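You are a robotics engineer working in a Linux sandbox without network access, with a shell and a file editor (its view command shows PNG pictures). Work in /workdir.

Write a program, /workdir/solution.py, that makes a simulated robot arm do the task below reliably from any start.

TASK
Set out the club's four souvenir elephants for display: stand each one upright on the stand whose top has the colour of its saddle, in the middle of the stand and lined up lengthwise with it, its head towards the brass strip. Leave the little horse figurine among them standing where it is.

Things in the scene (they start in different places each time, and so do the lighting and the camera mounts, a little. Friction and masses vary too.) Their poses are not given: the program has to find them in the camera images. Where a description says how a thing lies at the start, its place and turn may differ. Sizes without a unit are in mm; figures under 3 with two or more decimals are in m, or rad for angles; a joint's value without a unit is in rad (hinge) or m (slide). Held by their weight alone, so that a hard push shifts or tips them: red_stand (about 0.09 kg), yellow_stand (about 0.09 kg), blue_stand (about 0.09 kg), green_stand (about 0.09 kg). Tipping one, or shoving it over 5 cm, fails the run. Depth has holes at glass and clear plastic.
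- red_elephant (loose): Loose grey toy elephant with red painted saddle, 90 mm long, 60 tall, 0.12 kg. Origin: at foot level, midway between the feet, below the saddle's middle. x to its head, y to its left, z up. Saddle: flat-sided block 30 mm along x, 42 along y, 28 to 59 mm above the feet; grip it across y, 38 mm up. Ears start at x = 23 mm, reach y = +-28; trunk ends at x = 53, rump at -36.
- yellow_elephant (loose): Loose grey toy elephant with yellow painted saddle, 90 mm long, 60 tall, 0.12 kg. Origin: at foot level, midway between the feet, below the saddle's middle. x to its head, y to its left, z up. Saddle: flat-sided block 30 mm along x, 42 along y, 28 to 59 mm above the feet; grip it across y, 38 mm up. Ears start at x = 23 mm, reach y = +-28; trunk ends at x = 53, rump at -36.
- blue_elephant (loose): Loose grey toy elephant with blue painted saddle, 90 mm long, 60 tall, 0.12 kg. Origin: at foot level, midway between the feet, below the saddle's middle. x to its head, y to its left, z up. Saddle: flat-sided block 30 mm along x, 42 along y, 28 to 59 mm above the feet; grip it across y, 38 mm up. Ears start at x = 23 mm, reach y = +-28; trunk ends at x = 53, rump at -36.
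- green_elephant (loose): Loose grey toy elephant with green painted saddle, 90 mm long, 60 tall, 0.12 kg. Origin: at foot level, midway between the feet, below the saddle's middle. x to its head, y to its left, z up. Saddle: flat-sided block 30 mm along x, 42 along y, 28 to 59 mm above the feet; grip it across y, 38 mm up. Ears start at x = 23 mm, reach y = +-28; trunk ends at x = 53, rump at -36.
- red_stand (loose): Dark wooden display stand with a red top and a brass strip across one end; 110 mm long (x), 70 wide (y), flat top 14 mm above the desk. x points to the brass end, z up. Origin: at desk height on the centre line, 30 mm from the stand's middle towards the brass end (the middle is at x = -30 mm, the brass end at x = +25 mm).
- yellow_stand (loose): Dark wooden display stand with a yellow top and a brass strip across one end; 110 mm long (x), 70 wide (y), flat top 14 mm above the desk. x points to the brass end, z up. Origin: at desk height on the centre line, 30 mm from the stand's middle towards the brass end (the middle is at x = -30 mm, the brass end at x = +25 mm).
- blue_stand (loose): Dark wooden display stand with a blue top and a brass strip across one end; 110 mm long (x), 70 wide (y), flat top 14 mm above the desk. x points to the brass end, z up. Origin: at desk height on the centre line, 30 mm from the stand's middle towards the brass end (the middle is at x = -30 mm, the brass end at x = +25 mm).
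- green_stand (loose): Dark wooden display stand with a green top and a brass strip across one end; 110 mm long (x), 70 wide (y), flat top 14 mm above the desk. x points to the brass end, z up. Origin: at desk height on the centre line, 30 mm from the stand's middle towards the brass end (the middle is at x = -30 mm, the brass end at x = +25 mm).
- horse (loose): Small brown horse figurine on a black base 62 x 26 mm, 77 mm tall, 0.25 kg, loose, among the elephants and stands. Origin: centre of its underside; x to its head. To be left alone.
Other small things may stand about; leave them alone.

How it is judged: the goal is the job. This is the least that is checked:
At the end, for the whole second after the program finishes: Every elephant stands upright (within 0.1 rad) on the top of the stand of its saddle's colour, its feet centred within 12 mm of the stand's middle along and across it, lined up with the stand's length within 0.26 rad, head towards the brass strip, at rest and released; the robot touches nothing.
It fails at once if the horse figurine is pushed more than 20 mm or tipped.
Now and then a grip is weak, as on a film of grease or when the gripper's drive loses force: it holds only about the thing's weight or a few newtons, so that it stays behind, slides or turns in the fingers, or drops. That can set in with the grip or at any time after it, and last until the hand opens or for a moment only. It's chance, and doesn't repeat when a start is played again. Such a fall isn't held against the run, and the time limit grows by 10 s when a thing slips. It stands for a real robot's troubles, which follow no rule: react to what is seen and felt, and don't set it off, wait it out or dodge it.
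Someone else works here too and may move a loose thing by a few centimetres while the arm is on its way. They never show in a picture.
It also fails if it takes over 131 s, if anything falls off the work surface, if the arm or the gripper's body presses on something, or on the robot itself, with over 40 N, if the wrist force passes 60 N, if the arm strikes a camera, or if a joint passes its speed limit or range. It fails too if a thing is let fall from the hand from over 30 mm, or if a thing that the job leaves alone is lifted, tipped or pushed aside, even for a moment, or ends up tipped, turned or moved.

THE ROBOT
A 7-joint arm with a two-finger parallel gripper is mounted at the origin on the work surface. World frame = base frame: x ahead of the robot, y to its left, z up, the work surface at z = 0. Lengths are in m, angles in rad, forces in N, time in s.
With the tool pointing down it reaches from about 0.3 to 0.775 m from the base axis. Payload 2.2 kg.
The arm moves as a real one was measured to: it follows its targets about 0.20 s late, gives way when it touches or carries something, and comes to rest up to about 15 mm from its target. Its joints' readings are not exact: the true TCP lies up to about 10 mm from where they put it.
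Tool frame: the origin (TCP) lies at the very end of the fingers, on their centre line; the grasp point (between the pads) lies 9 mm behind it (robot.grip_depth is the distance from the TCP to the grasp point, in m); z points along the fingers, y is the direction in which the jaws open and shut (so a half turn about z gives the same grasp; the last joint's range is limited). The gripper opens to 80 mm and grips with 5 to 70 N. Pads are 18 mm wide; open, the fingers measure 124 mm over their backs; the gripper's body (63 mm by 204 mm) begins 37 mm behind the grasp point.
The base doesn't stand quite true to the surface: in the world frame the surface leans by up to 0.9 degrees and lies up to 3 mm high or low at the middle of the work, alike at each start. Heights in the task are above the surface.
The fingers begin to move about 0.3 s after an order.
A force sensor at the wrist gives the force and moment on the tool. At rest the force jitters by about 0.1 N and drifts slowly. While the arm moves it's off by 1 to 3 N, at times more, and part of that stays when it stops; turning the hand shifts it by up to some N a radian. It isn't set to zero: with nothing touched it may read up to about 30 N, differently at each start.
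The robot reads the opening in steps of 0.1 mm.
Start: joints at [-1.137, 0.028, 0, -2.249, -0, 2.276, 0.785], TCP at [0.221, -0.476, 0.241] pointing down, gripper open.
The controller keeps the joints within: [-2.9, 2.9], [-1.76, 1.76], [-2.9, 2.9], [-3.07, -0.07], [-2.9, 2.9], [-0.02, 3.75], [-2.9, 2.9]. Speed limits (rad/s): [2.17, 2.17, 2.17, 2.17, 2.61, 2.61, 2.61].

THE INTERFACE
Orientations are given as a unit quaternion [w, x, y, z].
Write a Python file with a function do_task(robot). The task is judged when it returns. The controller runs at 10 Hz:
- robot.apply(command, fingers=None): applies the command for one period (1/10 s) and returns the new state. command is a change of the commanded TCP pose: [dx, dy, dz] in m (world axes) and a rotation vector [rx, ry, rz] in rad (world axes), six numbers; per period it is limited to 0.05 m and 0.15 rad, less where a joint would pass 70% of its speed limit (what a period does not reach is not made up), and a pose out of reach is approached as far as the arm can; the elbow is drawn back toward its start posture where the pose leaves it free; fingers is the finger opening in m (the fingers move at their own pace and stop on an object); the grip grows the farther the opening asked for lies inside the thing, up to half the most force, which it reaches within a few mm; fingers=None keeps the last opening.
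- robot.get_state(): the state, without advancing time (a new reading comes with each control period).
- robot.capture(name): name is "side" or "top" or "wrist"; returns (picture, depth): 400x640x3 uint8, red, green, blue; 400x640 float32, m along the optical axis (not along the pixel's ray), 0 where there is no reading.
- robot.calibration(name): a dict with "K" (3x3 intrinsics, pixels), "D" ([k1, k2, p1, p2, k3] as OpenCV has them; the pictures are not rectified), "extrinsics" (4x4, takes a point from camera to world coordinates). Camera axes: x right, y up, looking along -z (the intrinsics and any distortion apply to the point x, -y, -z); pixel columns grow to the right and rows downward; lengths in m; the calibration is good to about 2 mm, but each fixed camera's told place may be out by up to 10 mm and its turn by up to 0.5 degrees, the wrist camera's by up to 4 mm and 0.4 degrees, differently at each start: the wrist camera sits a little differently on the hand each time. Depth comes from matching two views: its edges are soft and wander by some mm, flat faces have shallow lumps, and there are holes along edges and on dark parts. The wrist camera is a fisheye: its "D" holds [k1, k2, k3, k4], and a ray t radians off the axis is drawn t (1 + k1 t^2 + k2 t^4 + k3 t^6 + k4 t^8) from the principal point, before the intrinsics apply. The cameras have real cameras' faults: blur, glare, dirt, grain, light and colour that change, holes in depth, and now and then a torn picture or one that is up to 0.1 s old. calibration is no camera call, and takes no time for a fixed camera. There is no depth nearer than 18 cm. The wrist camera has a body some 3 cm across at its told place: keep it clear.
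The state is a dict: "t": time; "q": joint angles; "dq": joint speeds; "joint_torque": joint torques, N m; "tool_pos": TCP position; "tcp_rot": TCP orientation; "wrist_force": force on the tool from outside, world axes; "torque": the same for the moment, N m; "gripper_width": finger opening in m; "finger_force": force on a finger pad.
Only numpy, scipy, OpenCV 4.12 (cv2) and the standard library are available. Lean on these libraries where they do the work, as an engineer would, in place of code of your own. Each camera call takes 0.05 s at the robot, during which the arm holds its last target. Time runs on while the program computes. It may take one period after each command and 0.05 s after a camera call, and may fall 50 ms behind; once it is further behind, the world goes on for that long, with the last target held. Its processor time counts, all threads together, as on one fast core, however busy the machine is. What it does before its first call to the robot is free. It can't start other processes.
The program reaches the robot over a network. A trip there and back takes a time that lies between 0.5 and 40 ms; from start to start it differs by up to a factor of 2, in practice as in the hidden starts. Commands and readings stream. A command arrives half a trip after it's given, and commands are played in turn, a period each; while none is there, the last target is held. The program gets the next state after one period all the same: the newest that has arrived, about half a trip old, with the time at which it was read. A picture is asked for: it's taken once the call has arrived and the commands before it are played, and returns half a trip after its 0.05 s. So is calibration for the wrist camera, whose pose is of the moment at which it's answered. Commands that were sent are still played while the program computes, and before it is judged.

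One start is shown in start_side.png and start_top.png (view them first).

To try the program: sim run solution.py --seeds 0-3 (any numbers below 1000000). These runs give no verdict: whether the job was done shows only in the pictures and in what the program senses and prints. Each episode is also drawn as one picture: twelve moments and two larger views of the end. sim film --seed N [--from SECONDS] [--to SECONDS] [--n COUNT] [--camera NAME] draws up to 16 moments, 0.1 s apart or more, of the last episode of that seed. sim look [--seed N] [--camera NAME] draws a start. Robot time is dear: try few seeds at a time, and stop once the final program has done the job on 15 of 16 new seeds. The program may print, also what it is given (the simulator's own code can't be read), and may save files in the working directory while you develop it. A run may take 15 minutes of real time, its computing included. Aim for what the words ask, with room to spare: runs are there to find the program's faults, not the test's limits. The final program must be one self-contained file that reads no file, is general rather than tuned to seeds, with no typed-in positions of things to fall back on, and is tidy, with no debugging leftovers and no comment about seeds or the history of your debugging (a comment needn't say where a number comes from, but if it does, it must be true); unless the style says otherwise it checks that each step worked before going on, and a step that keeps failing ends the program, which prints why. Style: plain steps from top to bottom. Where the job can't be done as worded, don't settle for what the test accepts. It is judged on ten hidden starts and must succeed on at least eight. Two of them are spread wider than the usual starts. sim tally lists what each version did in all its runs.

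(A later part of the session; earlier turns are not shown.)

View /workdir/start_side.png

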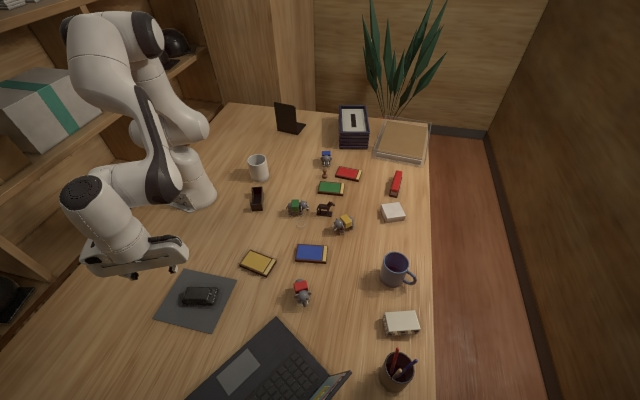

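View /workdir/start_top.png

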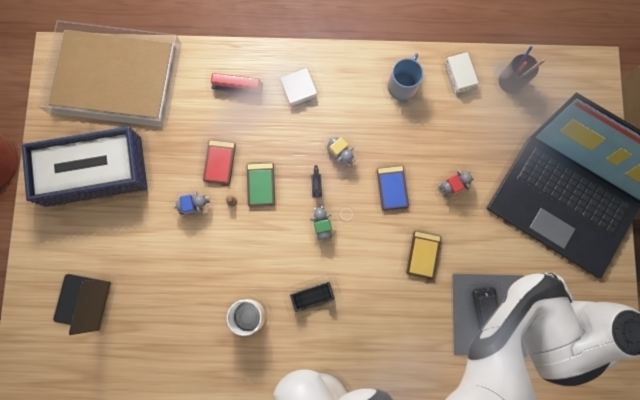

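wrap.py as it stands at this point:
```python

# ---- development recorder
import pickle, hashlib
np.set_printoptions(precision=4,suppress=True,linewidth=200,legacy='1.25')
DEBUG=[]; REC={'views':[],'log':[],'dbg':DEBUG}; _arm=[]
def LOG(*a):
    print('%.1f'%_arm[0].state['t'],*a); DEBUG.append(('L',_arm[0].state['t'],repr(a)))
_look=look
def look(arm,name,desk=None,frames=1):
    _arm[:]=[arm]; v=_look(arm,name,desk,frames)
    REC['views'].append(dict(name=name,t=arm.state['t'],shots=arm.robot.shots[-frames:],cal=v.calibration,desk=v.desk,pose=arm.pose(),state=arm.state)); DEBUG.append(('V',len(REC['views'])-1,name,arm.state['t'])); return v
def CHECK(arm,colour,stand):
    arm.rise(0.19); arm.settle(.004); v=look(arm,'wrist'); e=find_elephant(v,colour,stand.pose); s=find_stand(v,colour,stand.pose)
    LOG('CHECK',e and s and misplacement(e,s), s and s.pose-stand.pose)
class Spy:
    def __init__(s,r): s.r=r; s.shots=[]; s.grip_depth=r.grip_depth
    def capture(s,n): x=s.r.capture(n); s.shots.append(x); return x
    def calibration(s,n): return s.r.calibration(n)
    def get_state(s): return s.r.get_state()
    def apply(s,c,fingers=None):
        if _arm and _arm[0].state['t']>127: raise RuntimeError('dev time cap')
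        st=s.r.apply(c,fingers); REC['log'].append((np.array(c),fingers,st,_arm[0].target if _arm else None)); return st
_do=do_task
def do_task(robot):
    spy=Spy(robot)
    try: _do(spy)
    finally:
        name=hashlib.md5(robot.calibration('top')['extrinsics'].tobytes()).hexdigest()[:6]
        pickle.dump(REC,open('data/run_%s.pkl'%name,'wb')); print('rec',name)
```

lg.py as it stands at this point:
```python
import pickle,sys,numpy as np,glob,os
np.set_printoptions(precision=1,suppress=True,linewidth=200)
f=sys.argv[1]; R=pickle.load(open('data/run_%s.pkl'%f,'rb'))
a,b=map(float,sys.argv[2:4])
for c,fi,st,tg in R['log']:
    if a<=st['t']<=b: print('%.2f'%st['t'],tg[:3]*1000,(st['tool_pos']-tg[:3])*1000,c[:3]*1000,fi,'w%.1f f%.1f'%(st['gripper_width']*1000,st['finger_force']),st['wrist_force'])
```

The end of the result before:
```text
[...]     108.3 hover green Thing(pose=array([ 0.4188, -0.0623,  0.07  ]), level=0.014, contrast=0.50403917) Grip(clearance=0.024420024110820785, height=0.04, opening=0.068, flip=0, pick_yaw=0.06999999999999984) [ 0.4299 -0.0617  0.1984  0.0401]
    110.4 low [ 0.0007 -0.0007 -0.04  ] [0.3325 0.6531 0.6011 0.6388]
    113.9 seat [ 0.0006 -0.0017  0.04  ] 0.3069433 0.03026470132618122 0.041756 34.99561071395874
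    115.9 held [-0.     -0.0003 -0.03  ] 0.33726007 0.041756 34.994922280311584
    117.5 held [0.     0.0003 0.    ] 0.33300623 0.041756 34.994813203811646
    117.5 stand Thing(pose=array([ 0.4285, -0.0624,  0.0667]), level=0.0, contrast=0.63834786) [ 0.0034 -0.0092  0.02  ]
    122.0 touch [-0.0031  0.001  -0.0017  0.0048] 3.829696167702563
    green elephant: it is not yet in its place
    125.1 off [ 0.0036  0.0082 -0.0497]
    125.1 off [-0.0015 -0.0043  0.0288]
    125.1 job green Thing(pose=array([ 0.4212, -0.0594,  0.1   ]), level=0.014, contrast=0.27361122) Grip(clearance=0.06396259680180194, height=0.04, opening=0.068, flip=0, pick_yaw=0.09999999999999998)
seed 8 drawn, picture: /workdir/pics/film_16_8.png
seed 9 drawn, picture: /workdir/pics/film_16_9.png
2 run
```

```bash
cd /workdir; rm -f data/run_*; python3 - <<'E'
w=open('wrap.py').read()
w=w.replace("        pickle.dump(REC,open('data/run_%s.pkl'%name,'wb')); print('rec',name)","""        import os,time; name+='_%d'%len([d for d in os.listdir('data') if d.startswith(name)]); os.mkdir('data/'+name)
        for i,v in enumerate(REC.pop('views')): pickle.dump(v,open('data/%s/v%02d.pkl'%(name,i),'wb'))
        pickle.dump(REC,open('data/%s/log.pkl'%name,'wb')); print('rec',name)""")
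w=w.replace(">127: raise RuntimeError('dev time cap')",">CAP: raise Cap()").replace("    try: _do(spy)\n","    try: _do(spy)\n    except Cap: print('dev time cap')\n")
w+="class Cap(BaseException): pass\nCAP=127\n"
open('wrap.py','w').write(w)
E
sed -i "s#data/run_%s.pkl#data/%s/log.pkl#" lg.py
(cat core.py wrap.py; echo CAP=44) > dev.py; sim run dev.py --seeds 9 | cut -c1-150; df -h . | tail -1; python3 lg.py $(ls -t data | head -1) 0 25
```

```text
seed 9: ran (45.39 s, 0.72 s of it while the program computed)
  peaks (forces smoothed over 0.04 s; joint_speed as a share of its limit): {'wrist_N': 9.5, 'joint_speed': 0.51}
  printed:
    0.1 job yellow Thing(pose=array([ 0.4532, -0.3016,  1.6208]), level=0.0, contrast=0.20393711) Grip(clearance=0.06565643178931936, height=0.04, ope
    4.6 hover yellow Thing(pose=array([ 0.4574, -0.3104,  1.5908]), level=0.0, contrast=0.4405408) Grip(clearance=0.0010339718083195587, height=0.04, 
    7.1 low [0.     0.0023 0.03  ] [0.4101 0.3587 0.2473 0.3266]
    10.0 seat [ 0.0039 -0.0015  0.01  ] 0.3684738 0.030683204143490208 0.041756 34.90872859954834
    12.4 held [-0.0007  0.     -0.01  ] 0.43665695 0.041756 34.90551710128784
    15.1 held [-0.0012 -0.0008  0.05  ] 0.20398094 0.041756 34.90535259246826
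    15.1 stand Thing(pose=array([ 0.6355, -0.2883,  0.2497]), level=0.0, contrast=0.39270434) [ 0.003  -0.0122  0.0133]
    19.3 touch [-0.0025  0.0007  0.0006  0.0003] 3.710567157614685
    21.7 off [-0.0043  0.0022 -0.0246]
    21.7 job green Thing(pose=array([0.5266, 0.0971, 0.7954]), level=0.0, contrast=0.20837188) Grip(clearance=0.04707822087646441, height=0.04, openin
    24.5 hover green Thing(pose=array([0.5266, 0.093 , 0.7654]), level=0.0, contrast=0.45930022) Grip(clearance=0.03868253444100741, height=0.04, open
    26.9 low [-0.0017  0.0013 -0.02  ] [0.4511 0.4713 0.5611 0.5858]
    30.4 seat [ 0.0031 -0.0015  0.03  ] 0.3013809 0.028644316172694487 0.041756 34.9280047416687
    32.4 held [ 0.   -0.   -0.04] 0.30212986 0.041756 34.925063252449036
    35.4 held [ 0.0007 -0.0007 -0.01  ] 0.29081792 0.041756 34.92514729499817
    35.4 stand Thing(pose=array([ 0.4281, -0.062 ,  0.0667]), level=0.0, contrast=0.6387583) [ 0.003  -0.0091  0.02  ]
    39.8 touch [-0.0031  0.0004 -0.0011  0.0002] 8.286427564448521
    42.4 off [-0.0083  0.002   0.0133]
    42.4 hover green Thing(pose=array([ 0.4191, -0.0629,  0.08  ]), level=0.014, contrast=0.50457084) Grip(clearance=0.018869292801947164, height=0.04
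    dev time cap
    rec 367b6d_0
seed 9 drawn, picture: /workdir/pics/film_17_9.png
1 run
/dev/vda        252G  2.2G   79G   3% /
0.91 [ 220.8 -476.5  241.1] [ 0. -0. -0.] [-0.  0.  0.] None w80.4 f0.0 [ -9.1  -6.  -12.9]
1.01 [ 220.8 -476.5  241.1] [ 0. -0.  0.] [-0.  0.  0.] None w80.4 f0.0 [ -9.3  -6.1 -13. ]
1.11 [ 220.8 -476.5  241.1] [ 0. -0.  0.] [-0.  0. -0.] None w80.4 f0.0 [ -9.2  -6.2 -13. ]
1.21 [ 220.8 -476.5  241.1] [ 0. -0.  0.] [-0.  0. -0.] None w80.4 f0.0 [ -9.1  -6.1 -13. ]
1.31 [ 221.4 -476.2  240.9] [-0.7 -0.3  0.2] [ 0.7  0.3 -0.2] 0.068 w80.4 f0.0 [ -9.2  -6.2 -13. ]
1.41 [ 224.4 -475.1  240.2] [-3.6 -1.4  0.8] [ 3.   1.2 -0.7] 0.068 w80.4 f0.0 [ -9.1  -6.2 -13. ]
1.51 [ 230.8 -472.5  238.8] [-9.5 -3.7  2.3] [ 6.6  2.7 -1.5] 0.068 w80.4 f0.0 [ -9.   -6.2 -13.2]
1.61 [ 240.6 -468.4  236.5] [-16.7  -6.6   4.3] [10.2  4.3 -2.4] 0.068 w76.5 f0.0 [ -9.6  -7.  -13.2]
1.71 [ 252.5 -463.1  233.8] [-22.8  -8.9   6.1] [12.3  5.5 -2.9] 0.068 w69.3 f0.0 [ -9.9  -7.1 -12.3]
1.81 [ 265.  -457.1  230.9] [-25.9  -9.9   7.3] [12.8  6.1 -3. ] 0.068 w68.2 f0.0 [ -9.9  -8.1 -12.3]
1.91 [ 277.4 -450.8  228. ] [-26.1  -9.9   7.7] [12.6  6.4 -3. ] 0.068 w68.0 f0.0 [ -9.5  -6.8 -12.7]
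2.01 [ 289.6 -444.1  225.1] [-24.9  -9.8   7.7] [12.4  6.7 -3. ] 0.068 w68.0 f0.0 [ -8.5  -7.7 -13. ]
2.11 [ 301.6 -437.1  222.2] [-23.7  -9.8   7.4] [12.2  7.  -3. ] 0.068 w68.0 f0.0 [ -8.6  -4.6 -13.8]
2.21 [ 313.5 -429.8  219.3] [-23.  -10.1   7.1] [12.   7.3 -3. ] 0.068 w68.0 f0.0 [ -8.7  -4.7 -12.9]
2.31 [ 325.2 -422.2  216.3] [-22.6 -10.5   6.9] [11.9  7.6 -3. ] 0.068 w68.0 f0.0 [ -9.7  -5.9 -13.9]
2.41 [ 336.8 -414.2  213.4] [-22.3 -11.    6.7] [11.7  8.  -3. ] 0.068 w68.0 f0.0 [ -7.8  -4.9 -12.3]
2.51 [ 348.1 -406.   210.5] [-21.9 -11.4   6.6] [11.5  8.3 -3. ] 0.068 w68.0 f0.0 [ -8.7  -7.1 -13. ]
2.61 [ 359.2 -397.4  207.6] [-21.5 -11.7   6.5] [11.3  8.6 -3. ] 0.068 w68.0 f0.0 [ -8.5  -5.8 -13.3]
2.71 [ 370.1 -388.5  204.7] [-21.  -11.9   6.4] [11.1  8.9 -3. ] 0.068 w68.0 f0.0 [ -8.8  -6.  -12.3]
2.81 [ 380.8 -379.4  201.8] [-20.7 -12.2   6.3] [10.8  9.2 -3. ] 0.068 w68.0 f0.0 [ -9.1  -6.4 -12.6]
2.91 [ 391.3 -369.9  198.9] [-20.5 -12.6   6.2] [10.6  9.5 -3. ] 0.068 w68.0 f0.0 [ -8.5  -3.8 -12.9]
3.01 [ 401.5 -360.1  196. ] [-20.4 -13.    6.1] [10.4  9.8 -3. ] 0.068 w68.0 f0.0 [ -9.5  -6.  -13.8]
3.11 [ 411.5 -350.1  193.1] [-20.3 -13.3   5.9] [10.1 10.1 -3. ] 0.068 w68.0 f0.0 [-10.5  -5.7 -13.3]
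3.21 [ 421.2 -339.8  190.2] [-20.2 -13.7   5.7] [ 9.9 10.3 -3. ] 0.068 w68.0 f0.0 [ -9.9  -6.2 -13.4]
3.31 [ 430.7 -329.2  187.3] [-20.  -14.1   5.6] [ 9.6 10.6 -2.9] 0.068 w68.0 f0.0 [ -9.3  -6.  -13.1]
3.41 [ 439.4 -318.9  184.5] [-19.2 -14.    5.5] [ 8.9 10.3 -2.8] 0.068 w68.0 f0.0 [ -9.6  -6.7 -12.7]
3.51 [ 446.4 -310.4  182.3] [-16.9 -12.1   4.9] [ 7.1  8.5 -2.3] 0.068 w68.0 f0.0 [-11.4  -6.3 -12.2]
3.61 [ 450.8 -304.8  180.8] [-12.7  -7.7   3.6] [ 4.6  5.6 -1.5] 0.068 w68.0 f0.0 [-10.5  -5.8 -12.8]
3.71 [ 452.7 -302.2  180.2] [-7.6 -1.6  1.8] [ 2.2  2.5 -0.7] 0.068 w68.0 f0.0 [-10.1  -7.3 -13.4]
3.81 [ 453.2 -301.6  180. ] [-3.2  3.7  0.1] [ 0.7  0.4 -0.2] 0.068 w68.0 f0.0 [ -9.7  -5.6 -13.7]
3.91 [ 453.2 -301.6  180. ] [-0.3  7.  -1. ] [ 0.2 -0.8  0.1] None w68.0 f0.0 [-10.1  -6.5 -13.2]
4.01 [ 453.2 -301.6  180. ] [ 1.   7.9 -1.3] [-0.  -1.4  0.2] None w68.0 f0.0 [ -9.6  -5.4 -13.5]
4.11 [ 453.2 -301.6  180. ] [ 1.2  7.  -1.2] [-0.2 -1.6  0.3] None w68.0 f0.0 [ -9.5  -5.4 -14. ]
4.21 [ 453.2 -301.6  180. ] [ 0.9  5.2 -0.9] [-0.2 -1.4  0.2] None w68.0 f0.0 [ -9.9  -5.4 -13.4]
4.31 [ 453.2 -301.6  180. ] [ 0.5  3.3 -0.6] [-0.2 -1.   0.2] None w68.0 f0.0 [ -9.8  -5.6 -12.9]
4.41 [ 453.2 -301.6  180. ] [ 0.2  1.8 -0.4] [-0.1 -0.7  0.1] None w68.0 f0.0 [-10.1  -5.4 -13.1]
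4.51 [ 453.2 -301.6  180. ] [ 0.1  0.7 -0.2] [-0.  -0.4  0.1] None w68.0 f0.0 [-10.   -5.5 -13.3]
4.61 [ 453.2 -301.6  180. ] [ 0.1  0.1 -0.1] [-0.  -0.1  0. ] None w68.0 f0.0 [ -9.9  -5.7 -13. ]
4.88 [ 453.3 -301.8  177.3] [ 0.1 -0.1  2.6] [ 0.1 -0.3 -2.7] 0.068 w68.0 f0.0 [ -9.7  -6.  -13. ]
4.97 [ 453.8 -302.7  167.6] [-0.3  0.6 12.1] [ 0.4 -0.8 -9.8] 0.068 w68.0 f0.0 [ -9.9  -6.  -13. ]
5.08 [ 454.5 -304.2  150.8] [-0.6  1.5 26.9] [  0.7  -1.5 -17.3] 0.068 w68.0 f0.0 [-10.1  -5.5 -12.3]
5.17 [ 455.3 -305.9  131.4] [-0.6  1.9 40.1] [  0.8  -1.8 -20.1] 0.068 w68.0 f0.0 [-10.1  -5.7 -12.2]
5.28 [ 456.2 -307.7  111.9] [-0.6  1.7 46.9] [  0.8  -1.8 -20. ] 0.068 w68.0 f0.0 [ -9.5  -6.6 -12.4]
5.38 [ 456.9 -309.2   95.2] [-1.1  1.1 45.3] [  0.7  -1.5 -17.2] 0.068 w68.0 f0.0 [ -9.5  -6.  -12.9]
5.47 [ 457.3 -310.1   85.4] [-2.2  0.6 33.9] [  0.4  -0.9 -10.2] 0.068 w68.0 f0.0 [-10.3  -6.5 -13.3]
5.58 [ 457.4 -310.4   82.8] [-3.5  0.4 16.8] [ 0.2 -0.2 -3.2] 0.068 w68.0 f0.0 [ -9.5  -6.1 -13.6]
5.67 [ 457.4 -310.4   82.8] [-3.7  0.2  2.5] [ 0.2  0.  -0.5] None w68.0 f0.0 [-10.   -7.  -14.4]
5.78 [ 457.4 -310.4   82.8] [-2.8 -0.2 -4.7] [ 0.5 -0.   0. ] None w68.0 f0.0 [ -9.3  -6.3 -14.2]
5.88 [ 457.4 -310.4   82.8] [-1.4 -1.  -6.3] [0.6 0.1 1. ] None w68.0 f0.0 [ -9.9  -5.8 -14. ]
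5.97 [ 457.4 -310.4   82.8] [ 0.4 -1.8 -5.3] [0.3 0.2 1.3] None w68.0 f0.0 [ -9.7  -5.6 -13.5]
6.08 [ 457.4 -310.4   82.8] [ 1.9 -2.4 -4.3] [-0.1  0.4  1.1] None w68.0 f0.0 [ -9.7  -5.9 -13.4]
6.17 [ 457.4 -310.4   82.8] [ 2.8 -2.7 -3.7] [-0.4  0.5  0.9] None w68.0 f0.0 [ -9.8  -6.1 -13.3]
6.28 [ 457.4 -310.4   82.8] [ 3.1 -2.7 -3.6] [-0.6  0.5  0.7] None w68.0 f0.0 [ -9.7  -6.  -13.6]
6.38 [ 457.4 -310.4   82.8] [ 3.1 -2.8 -3.6] [-0.6  0.5  0.7] None w68.0 f0.0 [ -9.7  -6.  -13.6]
6.47 [ 457.4 -310.4   82.8] [ 3.  -2.8 -3.7] [-0.6  0.6  0.7] None w68.0 f0.0 [ -9.5  -6.  -13.4]
6.58 [ 457.4 -310.4   82.8] [ 2.9 -3.  -3.7] [-0.6  0.6  0.7] None w68.0 f0.0 [ -9.6  -5.7 -13.5]
6.67 [ 457.4 -310.4   82.8] [ 2.8 -3.1 -3.8] [-0.6  0.6  0.7] None w68.0 f0.0 [ -9.7  -5.9 -13.5]
6.78 [ 457.4 -310.4   82.8] [ 2.7 -3.3 -3.8] [-0.6  0.6  0.8] None w68.0 f0.0 [ -9.7  -6.  -13.7]
6.88 [ 457.4 -310.4   82.8] [ 2.7 -3.5 -3.5] [-0.5  0.7  0.8] None w68.0 f0.0 [ -9.8  -5.9 -13.5]
6.97 [ 457.4 -310.4   82.8] [ 2.8 -3.7 -2.9] [-0.5  0.7  0.7] None w68.0 f0.0 [-10.   -5.9 -13.2]
7.08 [ 457.4 -310.4   82.8] [ 3.  -4.  -2.2] [-0.6  0.7  0.6] None w68.0 f0.0 [ -9.8  -6.1 -13.6]
7.28 [ 457.4 -310.3   81.9] [ 3.8 -4.  -0. ] [-0.6  0.8 -0.4] None w68.0 f0.0 [ -9.8  -6.1 -13.7]
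7.38 [ 457.4 -310.2   78.8] [ 4.  -3.9  3.2] [-0.8  0.9 -2.9] None w68.0 f0.0 [ -9.5  -6.3 -13.5]
7.48 [ 457.4 -309.9   73.6] [ 3.9 -3.8  8.3] [-0.8  1.  -5.4] None w68.0 f0.0 [ -9.9  -6.4 -13.5]
7.58 [ 457.4 -309.6   67.4] [ 2.9 -3.  13.4] [-0.7  0.9 -6.6] None w68.0 f0.0 [ -9.8  -6.2 -13.2]
7.68 [ 457.4 -309.3   61.3] [ 0.9 -1.4 17.6] [-0.4  0.6 -7. ] None w68.0 f0.0 [-10.1  -6.1 -13. ]
7.78 [ 457.4 -309.    55.2] [-1.5  0.5 20.6] [-0.1  0.4 -7.2] None w68.0 f0.0 [-10.1  -5.8 -13. ]
7.88 [ 457.4 -308.7   49.1] [-2.7  1.8 21.9] [ 0.2  0.2 -7.5] None w68.0 f0.0 [-10.3  -5.9 -13.7]
7.98 [ 457.4 -308.5   42.9] [-3.3  2.7 21.5] [ 0.3  0.1 -7.6] None w68.0 f0.0 [ -9.7  -5.7 -13.4]
8.08 [ 457.4 -308.2   37.6] [-3.6  3.3 19.2] [ 0.4 -0.1 -6.7] None w68.0 f0.0 [ -8.9  -5.7 -13. ]
8.18 [ 457.4 -308.1   34.6] [-4.2  4.1 14.3] [ 0.4 -0.3 -4.4] None w68.0 f0.0 [ -9.6  -6.4 -13.6]
8.28 [ 457.4 -308.    33.7] [-5.   4.7  7.8] [ 0.6 -0.5 -2. ] None w68.0 f0.0 [ -9.4  -6.5 -13.5]
8.38 [ 457.4 -308.    33.7] [-5.7  5.2  2.2] [ 0.8 -0.8 -0.8] None w68.0 f0.0 [ -9.8  -6.1 -13.7]
8.48 [ 457.4 -308.    33.7] [-6.1  5.3 -1.1] [ 1.1 -1.  -0.3] None w68.0 f0.0 [ -9.8  -6.2 -13.3]
8.58 [ 457.4 -308.    33.7] [-5.9  4.8 -2.3] [ 1.2 -1.1  0.2] None w68.0 f0.0 [-10.4  -5.8 -13.5]
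8.68 [ 457.4 -308.    33.7] [-5.   3.8 -2. ] [ 1.2 -1.   0.5] None w68.0 f0.0 [ -9.9  -5.7 -13.4]
8.78 [ 457.4 -308.    33.7] [-3.6  2.6 -1.3] [ 1.  -0.8  0.4] None w68.0 f0.0 [ -9.7  -5.6 -13. ]
8.88 [ 457.4 -308.    33.7] [-2.3  1.5 -0.5] [ 0.7 -0.5  0.3] None w68.0 f0.0 [ -9.2  -5.2 -13.5]
8.98 [ 457.4 -308.    33.7] [-1.1  0.7 -0.1] [ 0.5 -0.3  0.1] None w68.0 f0.0 [ -9.4  -5.8 -13.9]
9.08 [ 457.4 -308.    33.7] [-0.3  0.1  0.2] [ 0.2 -0.1  0. ] None w68.0 f0.0 [-10.   -5.8 -13.5]
9.18 [ 457.4 -308.    33.7] [ 0.3 -0.3  0.2] [ 0.1 -0.  -0. ] None w68.0 f0.0 [ -9.9  -5.8 -13.2]
9.28 [ 457.4 -308.    33.7] [ 0.7 -0.5  0. ] [0. 0. 0.] 0.0 w68.0 f0.0 [ -9.8  -6.  -13.3]
9.38 [ 457.4 -308.    33.7] [ 0.9 -0.6 -0.1] [0. 0. 0.] 0.0 w68.0 f0.0 [-10.   -5.9 -13. ]
9.48 [ 457.4 -308.    33.7] [ 1.  -0.7 -0.2] [0. 0. 0.] 0.0 w68.0 f0.0 [ -9.7  -6.  -13. ]
9.58 [ 457.4 -308.    33.7] [ 1.  -0.7 -0.3] [0. 0. 0.] 0.0 w63.9 f0.0 [ -9.9  -6.1 -13.2]
9.68 [ 457.4 -308.    33.7] [ 1.  -0.7 -0.3] [0. 0. 0.] 0.0 w54.8 f0.0 [-10.   -5.9 -13.2]
9.78 [ 457.4 -308.    33.7] [ 1.  -0.8 -0.3] [0. 0. 0.] 0.0 w44.8 f0.2 [-10.4  -6.1 -12.9]
9.88 [ 457.4 -308.    33.7] [ 1.  -0.9 -0.3] [0. 0. 0.] 0.0 w41.8 f34.9 [-10.3  -6.  -12.5]
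9.98 [ 457.4 -308.    33.7] [ 1.  -0.9 -0.3] [0. 0. 0.] 0.0 w41.8 f34.9 [-10.4  -5.6 -12.3]
10.19 [ 457.4 -308.    35.8] [ 1.  -0.9 -2.4] [-0.2  0.2  2.1] None w41.8 f34.9 [-10.5  -5.6 -11.8]
10.29 [ 457.4 -308.    43.2] [ 1.  -0.9 -9.8] [-0.2  0.2  7.6] None w41.8 f34.9 [-10.1  -5.8 -12.7]
10.39 [ 457.4 -308.    56. ] [  1.3  -1.  -22.5] [-0.2  0.2 13.4] None w41.8 f34.9 [ -9.7  -5.8 -14.8]
10.49 [ 457.4 -308.    70.9] [  2.6  -1.7 -36. ] [-0.1  0.1 15.7] None w41.8 f34.9 [-10.2  -5.7 -15.5]
10.59 [ 457.4 -308.    85.8] [  4.2  -2.9 -45.1] [-0.1  0.1 15.8] None w41.8 f34.9 [-10.1  -6.1 -15.8]
10.69 [ 457.4 -308.   100.7] [  5.7  -4.3 -48.3] [-0.2  0.1 15.6] None w41.8 f34.9 [-10.4  -6.7 -16.6]
10.79 [ 457.4 -308.   115.5] [  7.1  -5.7 -47.2] [-0.2  0.1 15.5] None w41.8 f34.9 [-10.5  -6.6 -15.7]
10.89 [ 457.4 -308.   130.4] [  8.2  -6.7 -44.5] [-0.2  0.2 15.5] None w41.8 f34.9 [ -8.6  -6.8 -14.6]
10.99 [ 457.4 -308.   143.2] [  8.8  -7.2 -39.8] [-0.3  0.2 13.5] None w41.8 f34.9 [ -9.2  -5.7 -14.8]
11.09 [ 457.4 -308.   150.7] [  8.8  -7.3 -30.9] [-0.3  0.3  8.2] None w41.8 f34.9 [-10.3  -4.8 -13.4]
11.19 [ 457.4 -308.   152.7] [  8.6  -7.1 -18.7] [-0.4  0.4  2.9] None w41.8 f34.9 [ -9.2  -6.1 -13.9]
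11.29 [ 457.4 -308.   152.7] [ 8.3 -6.8 -8.2] [-0.8  0.6  1.1] None w41.8 f34.9 [ -9.9  -6.  -13.9]
11.39 [ 457.4 -308.   152.7] [ 8.1 -6.4 -2.5] [-1.4  1.1  1. ] None w41.8 f34.9 [ -9.3  -6.7 -14.2]
11.49 [ 457.4 -308.   152.7] [ 7.7 -5.9 -0.7] [-1.6  1.3  0.4] None w41.8 f34.9 [ -9.9  -6.3 -14.1]
11.59 [ 457.4 -308.   152.7] [ 6.9 -5.1 -1. ] [-1.5  1.2  0.1] None w41.8 f34.9 [-10.2  -6.5 -14.8]
11.69 [ 457.4 -308.   152.7] [ 5.6 -4.2 -1.9] [-1.4  1.   0.2] None w41.8 f34.9 [-10.2  -6.3 -15. ]
11.79 [ 457.4 -308.   152.7] [ 4.2 -3.2 -2.5] [-1.1  0.8  0.4] None w41.8 f34.9 [-10.1  -5.7 -15. ]
11.89 [ 457.4 -308.   152.7] [ 2.9 -2.3 -2.6] [-0.8  0.6  0.5] None w41.8 f34.9 [ -9.8  -6.4 -14.7]
11.99 [ 457.4 -308.   152.7] [ 1.7 -1.4 -2.2] [-0.6  0.5  0.5] None w41.8 f34.9 [ -9.6  -6.4 -14.5]
12.09 [ 457.4 -308.   152.7] [ 0.8 -0.8 -1.6] [-0.3  0.3  0.4] None w41.8 f34.9 [-10.1  -6.1 -15.1]
12.19 [ 457.4 -308.   152.7] [ 0.1 -0.2 -0.8] [-0.2  0.2  0.3] None w41.8 f34.9 [ -9.7  -6.3 -14.9]
12.29 [ 457.4 -308.   152.7] [-0.3  0.2 -0.2] [-0.   0.   0.2] None w41.8 f34.9 [ -9.6  -6.  -14.8]
12.39 [ 457.4 -308.   152.7] [-0.7  0.4  0.3] [ 0.1 -0.   0. ] None w41.8 f34.9 [ -9.5  -5.8 -14.6]
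12.60 [ 457.9 -308.   152.7] [-1.5  0.6  0.7] [ 0.6 -0.1 -0. ] None w41.8 f34.9 [ -9.6  -6.2 -14.8]
12.70 [ 460.  -307.9  152.8] [-3.5  0.5  0.6] [ 2.3 -0.  -0.1] None w41.8 f34.9 [ -9.6  -6.3 -14.6]
12.80 [ 464.6 -307.6  152.8] [-8.   0.4  0.6] [ 4.9  0.2 -0.1] None w41.8 f34.9 [-10.   -6.1 -14.8]
12.90 [ 471.6 -307.   152.9] [-14.9   0.2   0.4] [7.5 0.5 0. ] None w41.8 f34.9 [-10.1  -6.6 -14.2]
13.00 [ 480.3 -306.2  153.1] [-22.4   0.7   0.5] [9.2 0.7 0.1] None w41.8 f34.9 [ -9.9  -6.  -14.7]
13.10 [ 489.6 -305.2  153.2] [-27.6   1.9   2.2] [9.7 0.9 0.1] None w41.8 f34.9 [-11.2  -5.3 -14.7]
13.20 [ 498.8 -304.1  153.3] [-30.    3.3   5.1] [9.7 1.1 0.1] None w41.8 f34.9 [-11.7  -7.2 -13.8]
13.30 [ 508.1 -302.8  153.5] [-30.6   4.4   7.6] [9.7 1.2 0. ] None w41.8 f34.9 [-10.   -6.5 -13.6]
13.40 [ 517.4 -301.4  153.6] [-30.5   4.9   8.7] [ 9.7  1.3 -0. ] None w41.8 f34.9 [-10.6  -6.2 -14.8]
13.50 [ 526.7 -299.8  153.7] [-30.3   4.8   8.8] [ 9.7  1.5 -0.1] None w41.8 f34.9 [-10.1  -5.7 -15.5]
13.60 [ 536.  -298.   153.8] [-30.2   4.2   8.3] [ 9.7  1.6 -0.1] None w41.8 f34.9 [ -9.2  -4.9 -14.9]
13.70 [ 544.9 -296.2  154. ] [-29.6   3.6   7.7] [ 9.2  1.7 -0.1] None w41.8 f34.9 [ -9.3  -5.1 -15.1]
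13.80 [ 552.1 -294.6  154.1] [-27.3   3.4   7.2] [ 7.6  1.5 -0.1] None w41.8 f34.9 [ -9.2  -5.4 -15. ]
13.90 [ 556.8 -293.5  154.1] [-22.8   3.9   6.9] [ 5.1  0.9 -0.1] None w41.8 f34.9 [ -9.2  -6.6 -14.5]
14.00 [ 558.9 -293.   154.2] [-16.8   4.9   6.5] [ 2.7  0.3 -0.2] None w41.8 f34.9 [ -9.8  -5.5 -14.4]
14.10 [ 559.4 -292.9  154.2] [-11.1   5.8   5.8] [ 1.3 -0.3 -0.4] None w41.8 f34.9 [ -9.7  -4.8 -14.1]
14.20 [ 559.4 -292.9  154.2] [-7.2  6.   5. ] [ 1.2 -0.8 -0.8] None w41.8 f34.9 [ -9.3  -5.8 -14.6]
14.30 [ 559.4 -292.9  154.2] [-5.3  5.1  4.2] [ 1.3 -1.1 -0.9] None w41.8 f34.9 [ -9.7  -5.8 -15.3]
14.40 [ 559.4 -292.9  154.2] [-4.1  4.2  3.5] [ 1.  -1.  -0.8] None w41.8 f34.9 [ -8.9  -6.3 -15. ]
14.50 [ 559.4 -292.9  154.2] [-2.8  3.6  2.8] [ 0.8 -0.8 -0.7] None w41.8 f34.9 [ -9.2  -6.3 -15.2]
14.60 [ 559.4 -292.9  154.2] [-1.6  2.9  2.1] [ 0.6 -0.7 -0.6] None w41.8 f34.9 [ -9.2  -6.  -14.5]
14.70 [ 559.4 -292.9  154.2] [-0.7  1.9  1.4] [ 0.3 -0.6 -0.4] None w41.8 f34.9 [ -9.1  -6.  -14.5]
14.80 [ 559.4 -292.9  154.2] [-0.3  0.5  0.6] [ 0.1 -0.4 -0.3] None w41.8 f34.9 [ -9.5  -5.9 -14.7]
14.90 [ 559.4 -292.9  154.2] [-0.1 -0.9  0. ] [ 0.1 -0.1 -0.1] None w41.8 f34.9 [ -9.3  -5.8 -14.1]
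15.00 [ 559.4 -292.9  154.2] [ 0.1 -1.9 -0.4] [ 0.   0.2 -0. ] None w41.8 f34.9 [ -9.2  -5.6 -14.3]
15.10 [ 559.4 -292.9  154.2] [ 0.3 -2.2 -0.7] [-0.   0.4  0.1] None w41.8 f34.9 [ -9.4  -5.4 -14.8]
15.31 [ 562.7 -292.8  154.2] [-2.6 -2.  -0.8] [3.2 0.5 0.1] None w41.8 f34.9 [ -9.2  -5.7 -14.8]
15.41 [ 574.6 -292.4  154.2] [-14.   -2.1  -0.7] [11.9  0.8  0.2] None w41.8 f34.9 [ -9.7  -5.9 -14.9]
15.51 [ 595.2 -291.2  154.2] [-31.7  -2.4   0.1] [21.1  1.4  0.1] None w41.8 f34.9 [-10.8  -6.2 -15.2]
15.61 [ 615.9 -289.4  154.2] [-43.8  -2.5   2. ] [21.2  1.8 -0. ] None w41.8 f34.9 [-11.3  -5.9 -14. ]
15.71 [ 628.  -288.1  154.2] [-40.4  -1.4   4.7] [12.5  1.3 -0.1] None w41.8 f34.9 [-10.2  -6.  -15. ]
15.81 [ 631.3 -287.7  154.2] [-25.7   0.6   6.3] [ 3.8  0.4 -0.1] None w41.8 f34.9 [-10.2  -6.8 -13.6]
15.91 [ 631.3 -287.7  152.3] [-11.    2.4   7.2] [ 0.7 -0.1 -2.2] None w41.8 f34.9 [ -8.7  -6.6 -14.6]
16.01 [ 631.3 -287.7  145.4] [-2.2  2.8 11. ] [ 1.  -0.3 -7.6] None w41.8 f34.9 [ -9.2  -5.7 -14.5]
16.11 [ 631.3 -287.7  133.5] [ 1.6  1.9 18.3] [  0.3  -0.5 -12.7] None w41.8 f34.9 [ -9.3  -5.3 -14.7]
16.21 [ 631.3 -287.7  119.7] [ 2.4  1.5 25.3] [ -0.2  -0.2 -14.4] None w41.8 f34.9 [ -9.5  -6.7 -14.5]
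16.31 [ 631.3 -287.7  105.9] [ 1.3  1.9 29.2] [ -0.1  -0.1 -14.3] None w41.8 f34.9 [ -9.6  -5.9 -13.7]
16.41 [ 631.3 -287.7   92.1] [ 0.6  2.  30.2] [ -0.1  -0.1 -14.3] None w41.8 f34.9 [ -9.5  -4.6 -14.1]
16.51 [ 631.3 -287.7   78.3] [ 0.2  1.9 29.4] [ -0.   -0.1 -14.3] None w41.8 f34.9 [ -9.8  -6.  -14.6]
16.61 [ 631.3 -287.7   66.5] [-0.2  1.8 26.2] [ -0.   -0.1 -12.3] None w41.8 f34.9 [ -9.   -5.5 -15. ]
16.71 [ 631.3 -287.7   59.6] [-0.6  1.8 18.5] [ 0.  -0.1 -7.3] None w41.8 f34.9 [ -9.   -5.9 -15.1]
16.81 [ 631.3 -287.7   57.7] [-0.7  2.   7.6] [ 0.  -0.1 -2.3] None w41.8 f34.9 [ -9.1  -6.1 -15.4]
16.91 [ 631.3 -287.7   57.7] [-0.5  2.  -1.4] [ 0.1 -0.2 -0.2] None w41.8 f34.9 [ -9.8  -6.1 -15.7]
17.01 [ 631.3 -287.7   57.7] [ 0.2  1.8 -5.8] [ 0.1 -0.3  0.5] None w41.8 f34.9 [ -9.5  -6.4 -15.6]
17.11 [ 631.3 -287.7   57.7] [ 1.2  1.4 -6.3] [-0.  -0.4  1.2] None w41.8 f34.9 [ -9.2  -6.  -14.9]
17.21 [ 631.3 -287.7   57.7] [ 2.6  0.8 -5.3] [-0.2 -0.3  1.3] None w41.8 f34.9 [ -9.8  -5.9 -14.6]
17.31 [ 631.3 -287.7   57.7] [ 3.8  0.2 -4.6] [-0.5 -0.2  1.1] None w41.8 f34.9 [ -9.4  -6.4 -15.1]
17.41 [ 631.3 -287.7   57.7] [ 4.6 -0.2 -4.2] [-0.8 -0.   0.9] None w41.8 f34.9 [ -9.3  -6.3 -14.5]
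17.51 [ 631.3 -287.7   57.7] [ 5.2 -0.5 -4. ] [-0.9  0.   0.8] None w41.8 f34.9 [ -9.5  -6.  -14.5]
17.61 [ 631.3 -287.7   57.7] [ 5.7 -0.7 -3.7] [-1.   0.1  0.8] None w41.8 f34.9 [ -9.3  -6.  -14.5]
17.71 [ 631.3 -287.7   57.7] [ 6.  -0.9 -3.6] [-1.1  0.1  0.7] None w41.8 f34.9 [ -9.5  -6.  -14.5]
17.81 [ 631.3 -287.7   57.7] [ 6.1 -1.1 -3.5] [-1.2  0.2  0.7] None w41.8 f34.9 [ -9.7  -5.8 -14.2]
17.91 [ 631.3 -287.7   57.7] [ 6.2 -1.3 -3.4] [-1.2  0.2  0.7] None w41.8 f34.9 [ -9.8  -5.8 -14.4]
18.01 [ 631.3 -287.7   57.7] [ 6.2 -1.5 -3. ] [-1.2  0.3  0.7] None w41.8 f34.9 [ -9.6  -6.  -14.5]
18.11 [ 631.3 -287.7   57.7] [ 6.4 -1.8 -2.3] [-1.2  0.3  0.6] None w41.8 f34.9 [ -9.6  -6.  -14.8]
18.21 [ 631.3 -287.7   57.7] [ 6.1 -1.8 -1.7] [-1.3  0.4  0.5] None w41.8 f34.9 [ -9.6  -5.9 -14.3]
18.31 [ 631.3 -287.7   57.7] [ 5.3 -1.6 -1.1] [-1.2  0.4  0.3] None w41.8 f34.9 [ -9.5  -5.5 -14.4]
18.41 [ 631.3 -287.7   55.9] [ 4.2 -1.3  1.1] [-1.1  0.3 -1.6] None w41.8 f34.9 [ -9.5  -6.1 -14.8]
18.51 [ 631.3 -287.7   54.1] [ 3.  -0.9  3.1] [-0.8  0.3 -1.8] None w41.8 f34.9 [ -9.7  -5.7 -14.7]
18.61 [ 631.3 -287.7   52.3] [ 1.8 -0.5  4.3] [-0.6  0.2 -2. ] None w41.8 f34.9 [ -9.3  -5.7 -14.7]
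18.71 [ 631.3 -287.7   50.5] [ 0.6 -0.2  4.7] [-0.3  0.1 -2.2] None w41.8 f34.9 [ -9.1  -6.  -14.8]
18.81 [ 631.3 -287.7   48.7] [-0.6  0.2  4.9] [-0.1  0.  -2.2] None w41.8 f34.9 [ -9.4  -5.8 -14.3]
18.91 [ 631.3 -287.7   46.9] [-1.6  0.5  5.2] [ 0.1 -0.  -2.3] None w41.8 f34.9 [ -9.4  -5.4 -14.5]
19.01 [ 631.3 -287.7   45.1] [-2.4  0.8  5.8] [ 0.3 -0.1 -2.3] None w41.8 f34.9 [ -9.8  -5.8 -14.5]
19.11 [ 631.3 -287.7   43.3] [-2.6  0.8  7.2] [ 0.5 -0.2 -2.4] None w41.8 f34.9 [ -9.7  -5.8 -12.6]
19.21 [ 631.3 -287.7   41.5] [-2.5  0.8  8.9] [ 0.5 -0.2 -2.7] None w41.8 f34.9 [-10.1  -5.8 -11.8]
19.31 [ 631.3 -287.7   39.7] [-2.5  0.7 10.6] [ 0.5 -0.1 -3. ] None w41.8 f34.9 [-10.   -5.8 -10.7]
19.41 [ 631.3 -287.7   42.7] [-2.4  0.7  7.6] [0. 0. 3.] None w41.8 f34.9 [-10.4  -5.6  -9.8]
19.51 [ 631.3 -287.7   42.7] [-2.4  0.7  7.6] [0. 0. 0.] 0.058 w41.8 f34.9 [-10.5  -5.2  -9.7]
19.61 [ 631.3 -287.7   42.7] [-2.4  0.7  7.6] [0. 0. 0.] 0.058 w41.8 f34.9 [-10.5  -5.4  -9.9]
19.71 [ 631.3 -287.7   42.7] [-2.4  0.7  7.6] [0. 0. 0.] 0.058 w41.8 f34.9 [-10.8  -5.5 -10.1]
19.81 [ 631.3 -287.7   42.7] [-2.5  0.7  7.3] [0. 0. 0.] 0.058 w45.8 f0.0 [ -9.1  -5.8 -13.2]
19.91 [ 631.3 -287.7   42.7] [-2.9  0.7  6.5] [0. 0. 0.] 0.058 w54.8 f0.0 [ -9.2  -6.3 -13.3]
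20.01 [ 631.3 -287.7   42.7] [-3.   0.7  6.1] [0. 0. 0.] 0.058 w57.7 f0.0 [ -9.4  -6.2 -13.4]
20.11 [ 631.3 -287.7   42.7] [-3.1  0.7  6. ] [0. 0. 0.] 0.058 w58.0 f0.0 [ -9.5  -6.1 -13.4]
20.21 [ 631.3 -287.7   45.7] [-3.   0.6  3. ] [ 0.6 -0.1  1.8] None w58.0 f0.0 [ -9.3  -6.1 -13.2]
20.31 [ 631.3 -287.7   56.6] [-3.1  0.6 -8. ] [ 0.6 -0.1  9.9] None w58.0 f0.0 [ -9.4  -6.1 -13.2]
20.41 [ 631.3 -287.7   75.4] [ -3.    0.6 -26.6] [ 0.4 -0.1 18.6] None w58.0 f0.0 [ -9.2  -5.5 -13.5]
20.51 [ 631.3 -287.7   97.2] [ -1.7   0.  -45. ] [ 0.2 -0.  22.3] None w58.0 f0.0 [ -9.   -6.7 -14.7]
20.61 [ 631.3 -287.7  116.1] [  1.4  -1.2 -52.4] [ 0.  -0.  19.3] None w58.0 f0.0 [ -8.3  -5.5 -15.4]
20.71 [ 631.3 -287.7  127. ] [  3.6  -2.  -44.5] [-0.   0.  11.3] None w58.0 f0.0 [ -9.2  -5.6 -14.2]
20.81 [ 631.3 -287.7  130. ] [  5.   -2.3 -25.7] [-0.1  0.1  3.5] None w58.0 f0.0 [ -9.3  -5.1 -12.7]
20.91 [ 631.6 -287.8  134.4] [  5.4  -2.3 -12.1] [0.  0.1 5.3] 0.068 w58.0 f0.0 [ -9.1  -5.6 -11.7]
21.01 [ 632.7 -287.9  150.4] [  4.2  -2.1 -17.9] [ 0.4  0.1 16.6] 0.068 w58.0 f0.0 [ -9.   -7.1 -13.1]
21.11 [ 634.2 -288.1  173.6] [  1.8  -1.6 -35.5] [ 1.1 -0.  23.5] 0.068 w58.0 f0.0 [ -9.5  -6.  -14. ]
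21.21 [ 635.2 -288.2  189.6] [ -0.3  -0.8 -42.8] [ 0.9 -0.1 16.4] 0.068 w62.1 f0.0 [ -9.3  -6.1 -16.1]
21.31 [ 635.5 -288.3  194. ] [ -0.3  -0.5 -30.9] [ 0.3 -0.   4.9] 0.068 w67.2 f0.0 [ -9.5  -7.  -15.2]
21.41 [ 635.5 -288.3  194. ] [  0.6  -0.4 -12.3] [-0.   0.   0.6] None w67.9 f0.0 [ -9.2  -6.3 -12.4]
21.51 [ 635.5 -288.3  194. ] [ 0.5 -0.1  0.6] [-0.1  0.   0.8] None w68.0 f0.0 [-10.2  -6.2 -12.8]
21.61 [ 635.5 -288.3  194. ] [-0.1  0.2  5.4] [-0.1  0.  -0.2] None w68.0 f0.0 [ -9.6  -5.7 -12.8]
21.71 [ 635.5 -288.3  194. ] [-0.8  0.4  5.4] [ 0.  -0.  -1.1] None w68.0 f0.0 [ -9.7  -5.7 -13.5]
21.96 [ 635.5 -288.3  194. ] [-2.3  1.   4.7] [ 0.2 -0.1 -1.1] None w68.0 f0.0 [ -9.5  -5.8 -13.3]
22.06 [ 635.5 -288.3  194. ] [-2.6  1.   4.6] [ 0.5 -0.2 -0.9] None w68.0 f0.0 [ -9.3  -5.9 -13.3]
22.16 [ 635.5 -288.3  194. ] [-3.   1.2  4.4] [ 0.5 -0.2 -0.9] None w68.0 f0.0 [ -9.3  -5.7 -13.2]
22.26 [ 635.5 -288.3  194. ] [-3.2  1.3  3.9] [ 0.6 -0.2 -0.9] None w68.0 f0.0 [ -9.6  -5.4 -13.5]
22.36 [ 635.7 -285.8  193.9] [-3.5 -1.   3.1] [ 0.8  2.2 -0.9] 0.068 w68.0 f0.0 [ -9.3  -5.9 -13.2]
22.46 [ 636.2 -275.5  193.6] [ -4.1 -10.9   2.3] [ 1.2 10.2 -0.9] 0.068 w68.0 f0.0 [ -9.2  -6.1 -13.2]
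22.56 [ 636.7 -253.1  192.9] [ -3.8 -31.1   2. ] [ 1.1 22.8 -1. ] 0.068 w68.0 f0.0 [ -8.9  -6.4 -13.5]
22.66 [ 636.  -218.8  191.8] [ -0.3 -57.8   2.3] [-0.5 34.7 -1.1] 0.068 w68.0 f0.0 [-10.2  -7.5 -13.5]
22.76 [ 632.8 -177.7  190.5] [  7.3 -81.2   0.8] [-3.2 41.4 -1.3] 0.068 w68.0 f0.0 [ -9.2  -9.  -12.2]
22.86 [ 626.5 -135.5  189.1] [ 17.7 -92.6  -2.3] [-6.3 42.4 -1.4] 0.068 w68.0 f0.0 [ -9.6  -8.6 -12.3]
22.96 [617.6 -94.7 187.7] [ 29.3 -91.7  -4.7] [-9.  40.9 -1.4] 0.068 w68.0 f0.0 [ -7.9  -5.1 -16.2]
23.06 [606.  -55.5 186.3] [ 39.2 -84.1  -5.5] [-11.6  39.3  -1.4] 0.068 w68.0 f0.0 [ -9.   -8.4 -12.1]
23.16 [592.1 -18.1 184.9] [ 46.3 -75.4  -5.2] [-14.1  37.5  -1.4] 0.068 w68.0 f0.0 [-10.6  -8.6 -12.6]
23.26 [575.8  17.4 183.5] [ 51.  -68.5  -4.3] [-16.3  35.6  -1.4] 0.068 w68.0 f0.0 [ -9.2  -6.9 -12.8]
23.36 [558.6  49.2 182.2] [ 53.3 -61.5  -3.7] [-17.4  31.9  -1.3] 0.068 w68.0 f0.0 [ -8.7  -6.2 -13.8]
23.46 [543.3  73.6 181.1] [ 51.3 -50.4  -3.5] [-15.5  24.6  -1. ] 0.068 w68.0 f0.0 [-10.1  -5.6 -13.4]
23.56 [532.8  88.8 180.4] [ 43.2 -33.8  -3.9] [-10.7  15.3  -0.7] 0.068 w68.0 f0.0 [ -9.1  -4.3 -10.7]
23.66 [527.8  95.5 180.1] [ 30.3 -15.3  -4.3] [-5.2  6.8 -0.2] 0.068 w68.0 f0.0 [ -9.6  -4.2 -13.7]
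23.76 [526.6  97.1 180. ] [17.3 -0.9 -4.3] [-1.8  1.6  0.1] 0.068 w68.0 f0.0 [-10.7  -3.9 -13.4]
23.86 [526.6  97.1 180. ] [ 8.3  5.6 -3.8] [-1.1 -0.4  0.4] None w68.0 f0.0 [ -9.6  -5.6 -13.9]
23.96 [526.6  97.1 180. ] [ 3.9  6.1 -3.1] [-1.2 -1.2  0.7] None w68.0 f0.0 [ -9.8  -5.8 -13.4]
24.06 [526.6  97.1 180. ] [ 2.1  4.1 -2.5] [-0.7 -1.3  0.6] None w68.0 f0.0 [ -9.5  -5.8 -13.4]
24.16 [526.6  97.1 180. ] [ 1.3  1.5 -2.2] [-0.4 -0.8  0.5] None w68.0 f0.0 [-10.   -6.  -13.4]
24.26 [526.6  97.1 180. ] [ 0.8 -0.6 -1.9] [-0.3 -0.3  0.4] None w68.0 f0.0 [ -9.4  -5.8 -13.5]
24.36 [526.6  97.1 180. ] [ 0.4 -1.6 -1.6] [-0.2  0.1  0.4] None w68.0 f0.0 [ -9.3  -6.1 -13.4]
24.46 [526.6  97.1 180. ] [-0.  -1.8 -1.1] [-0.1  0.3  0.3] None w68.0 f0.0 [ -9.1  -5.8 -13.4]
24.67 [526.6  97.  177.4] [-0.7 -1.   2.3] [-0.   0.2 -2.4] 0.068 w68.0 f0.0 [ -9.3  -6.  -13.1]
24.77 [526.6  96.6 167.9] [-0.8 -0.4 11.7] [ 0.1 -0.2 -9.5] 0.068 w68.0 f0.0 [ -9.3  -5.8 -12.8]
24.87 [526.6  95.8 151.6] [-1.2  0.1 26.6] [  0.1  -0.6 -16.8] 0.068 w68.0 f0.0 [ -9.1  -5.1 -13.2]
24.97 [526.6  95.  132.7] [-2.8  0.2 40.8] [  0.1  -0.8 -19.6] 0.068 w68.0 f0.0 [ -9.9  -5.2 -12. ]
```

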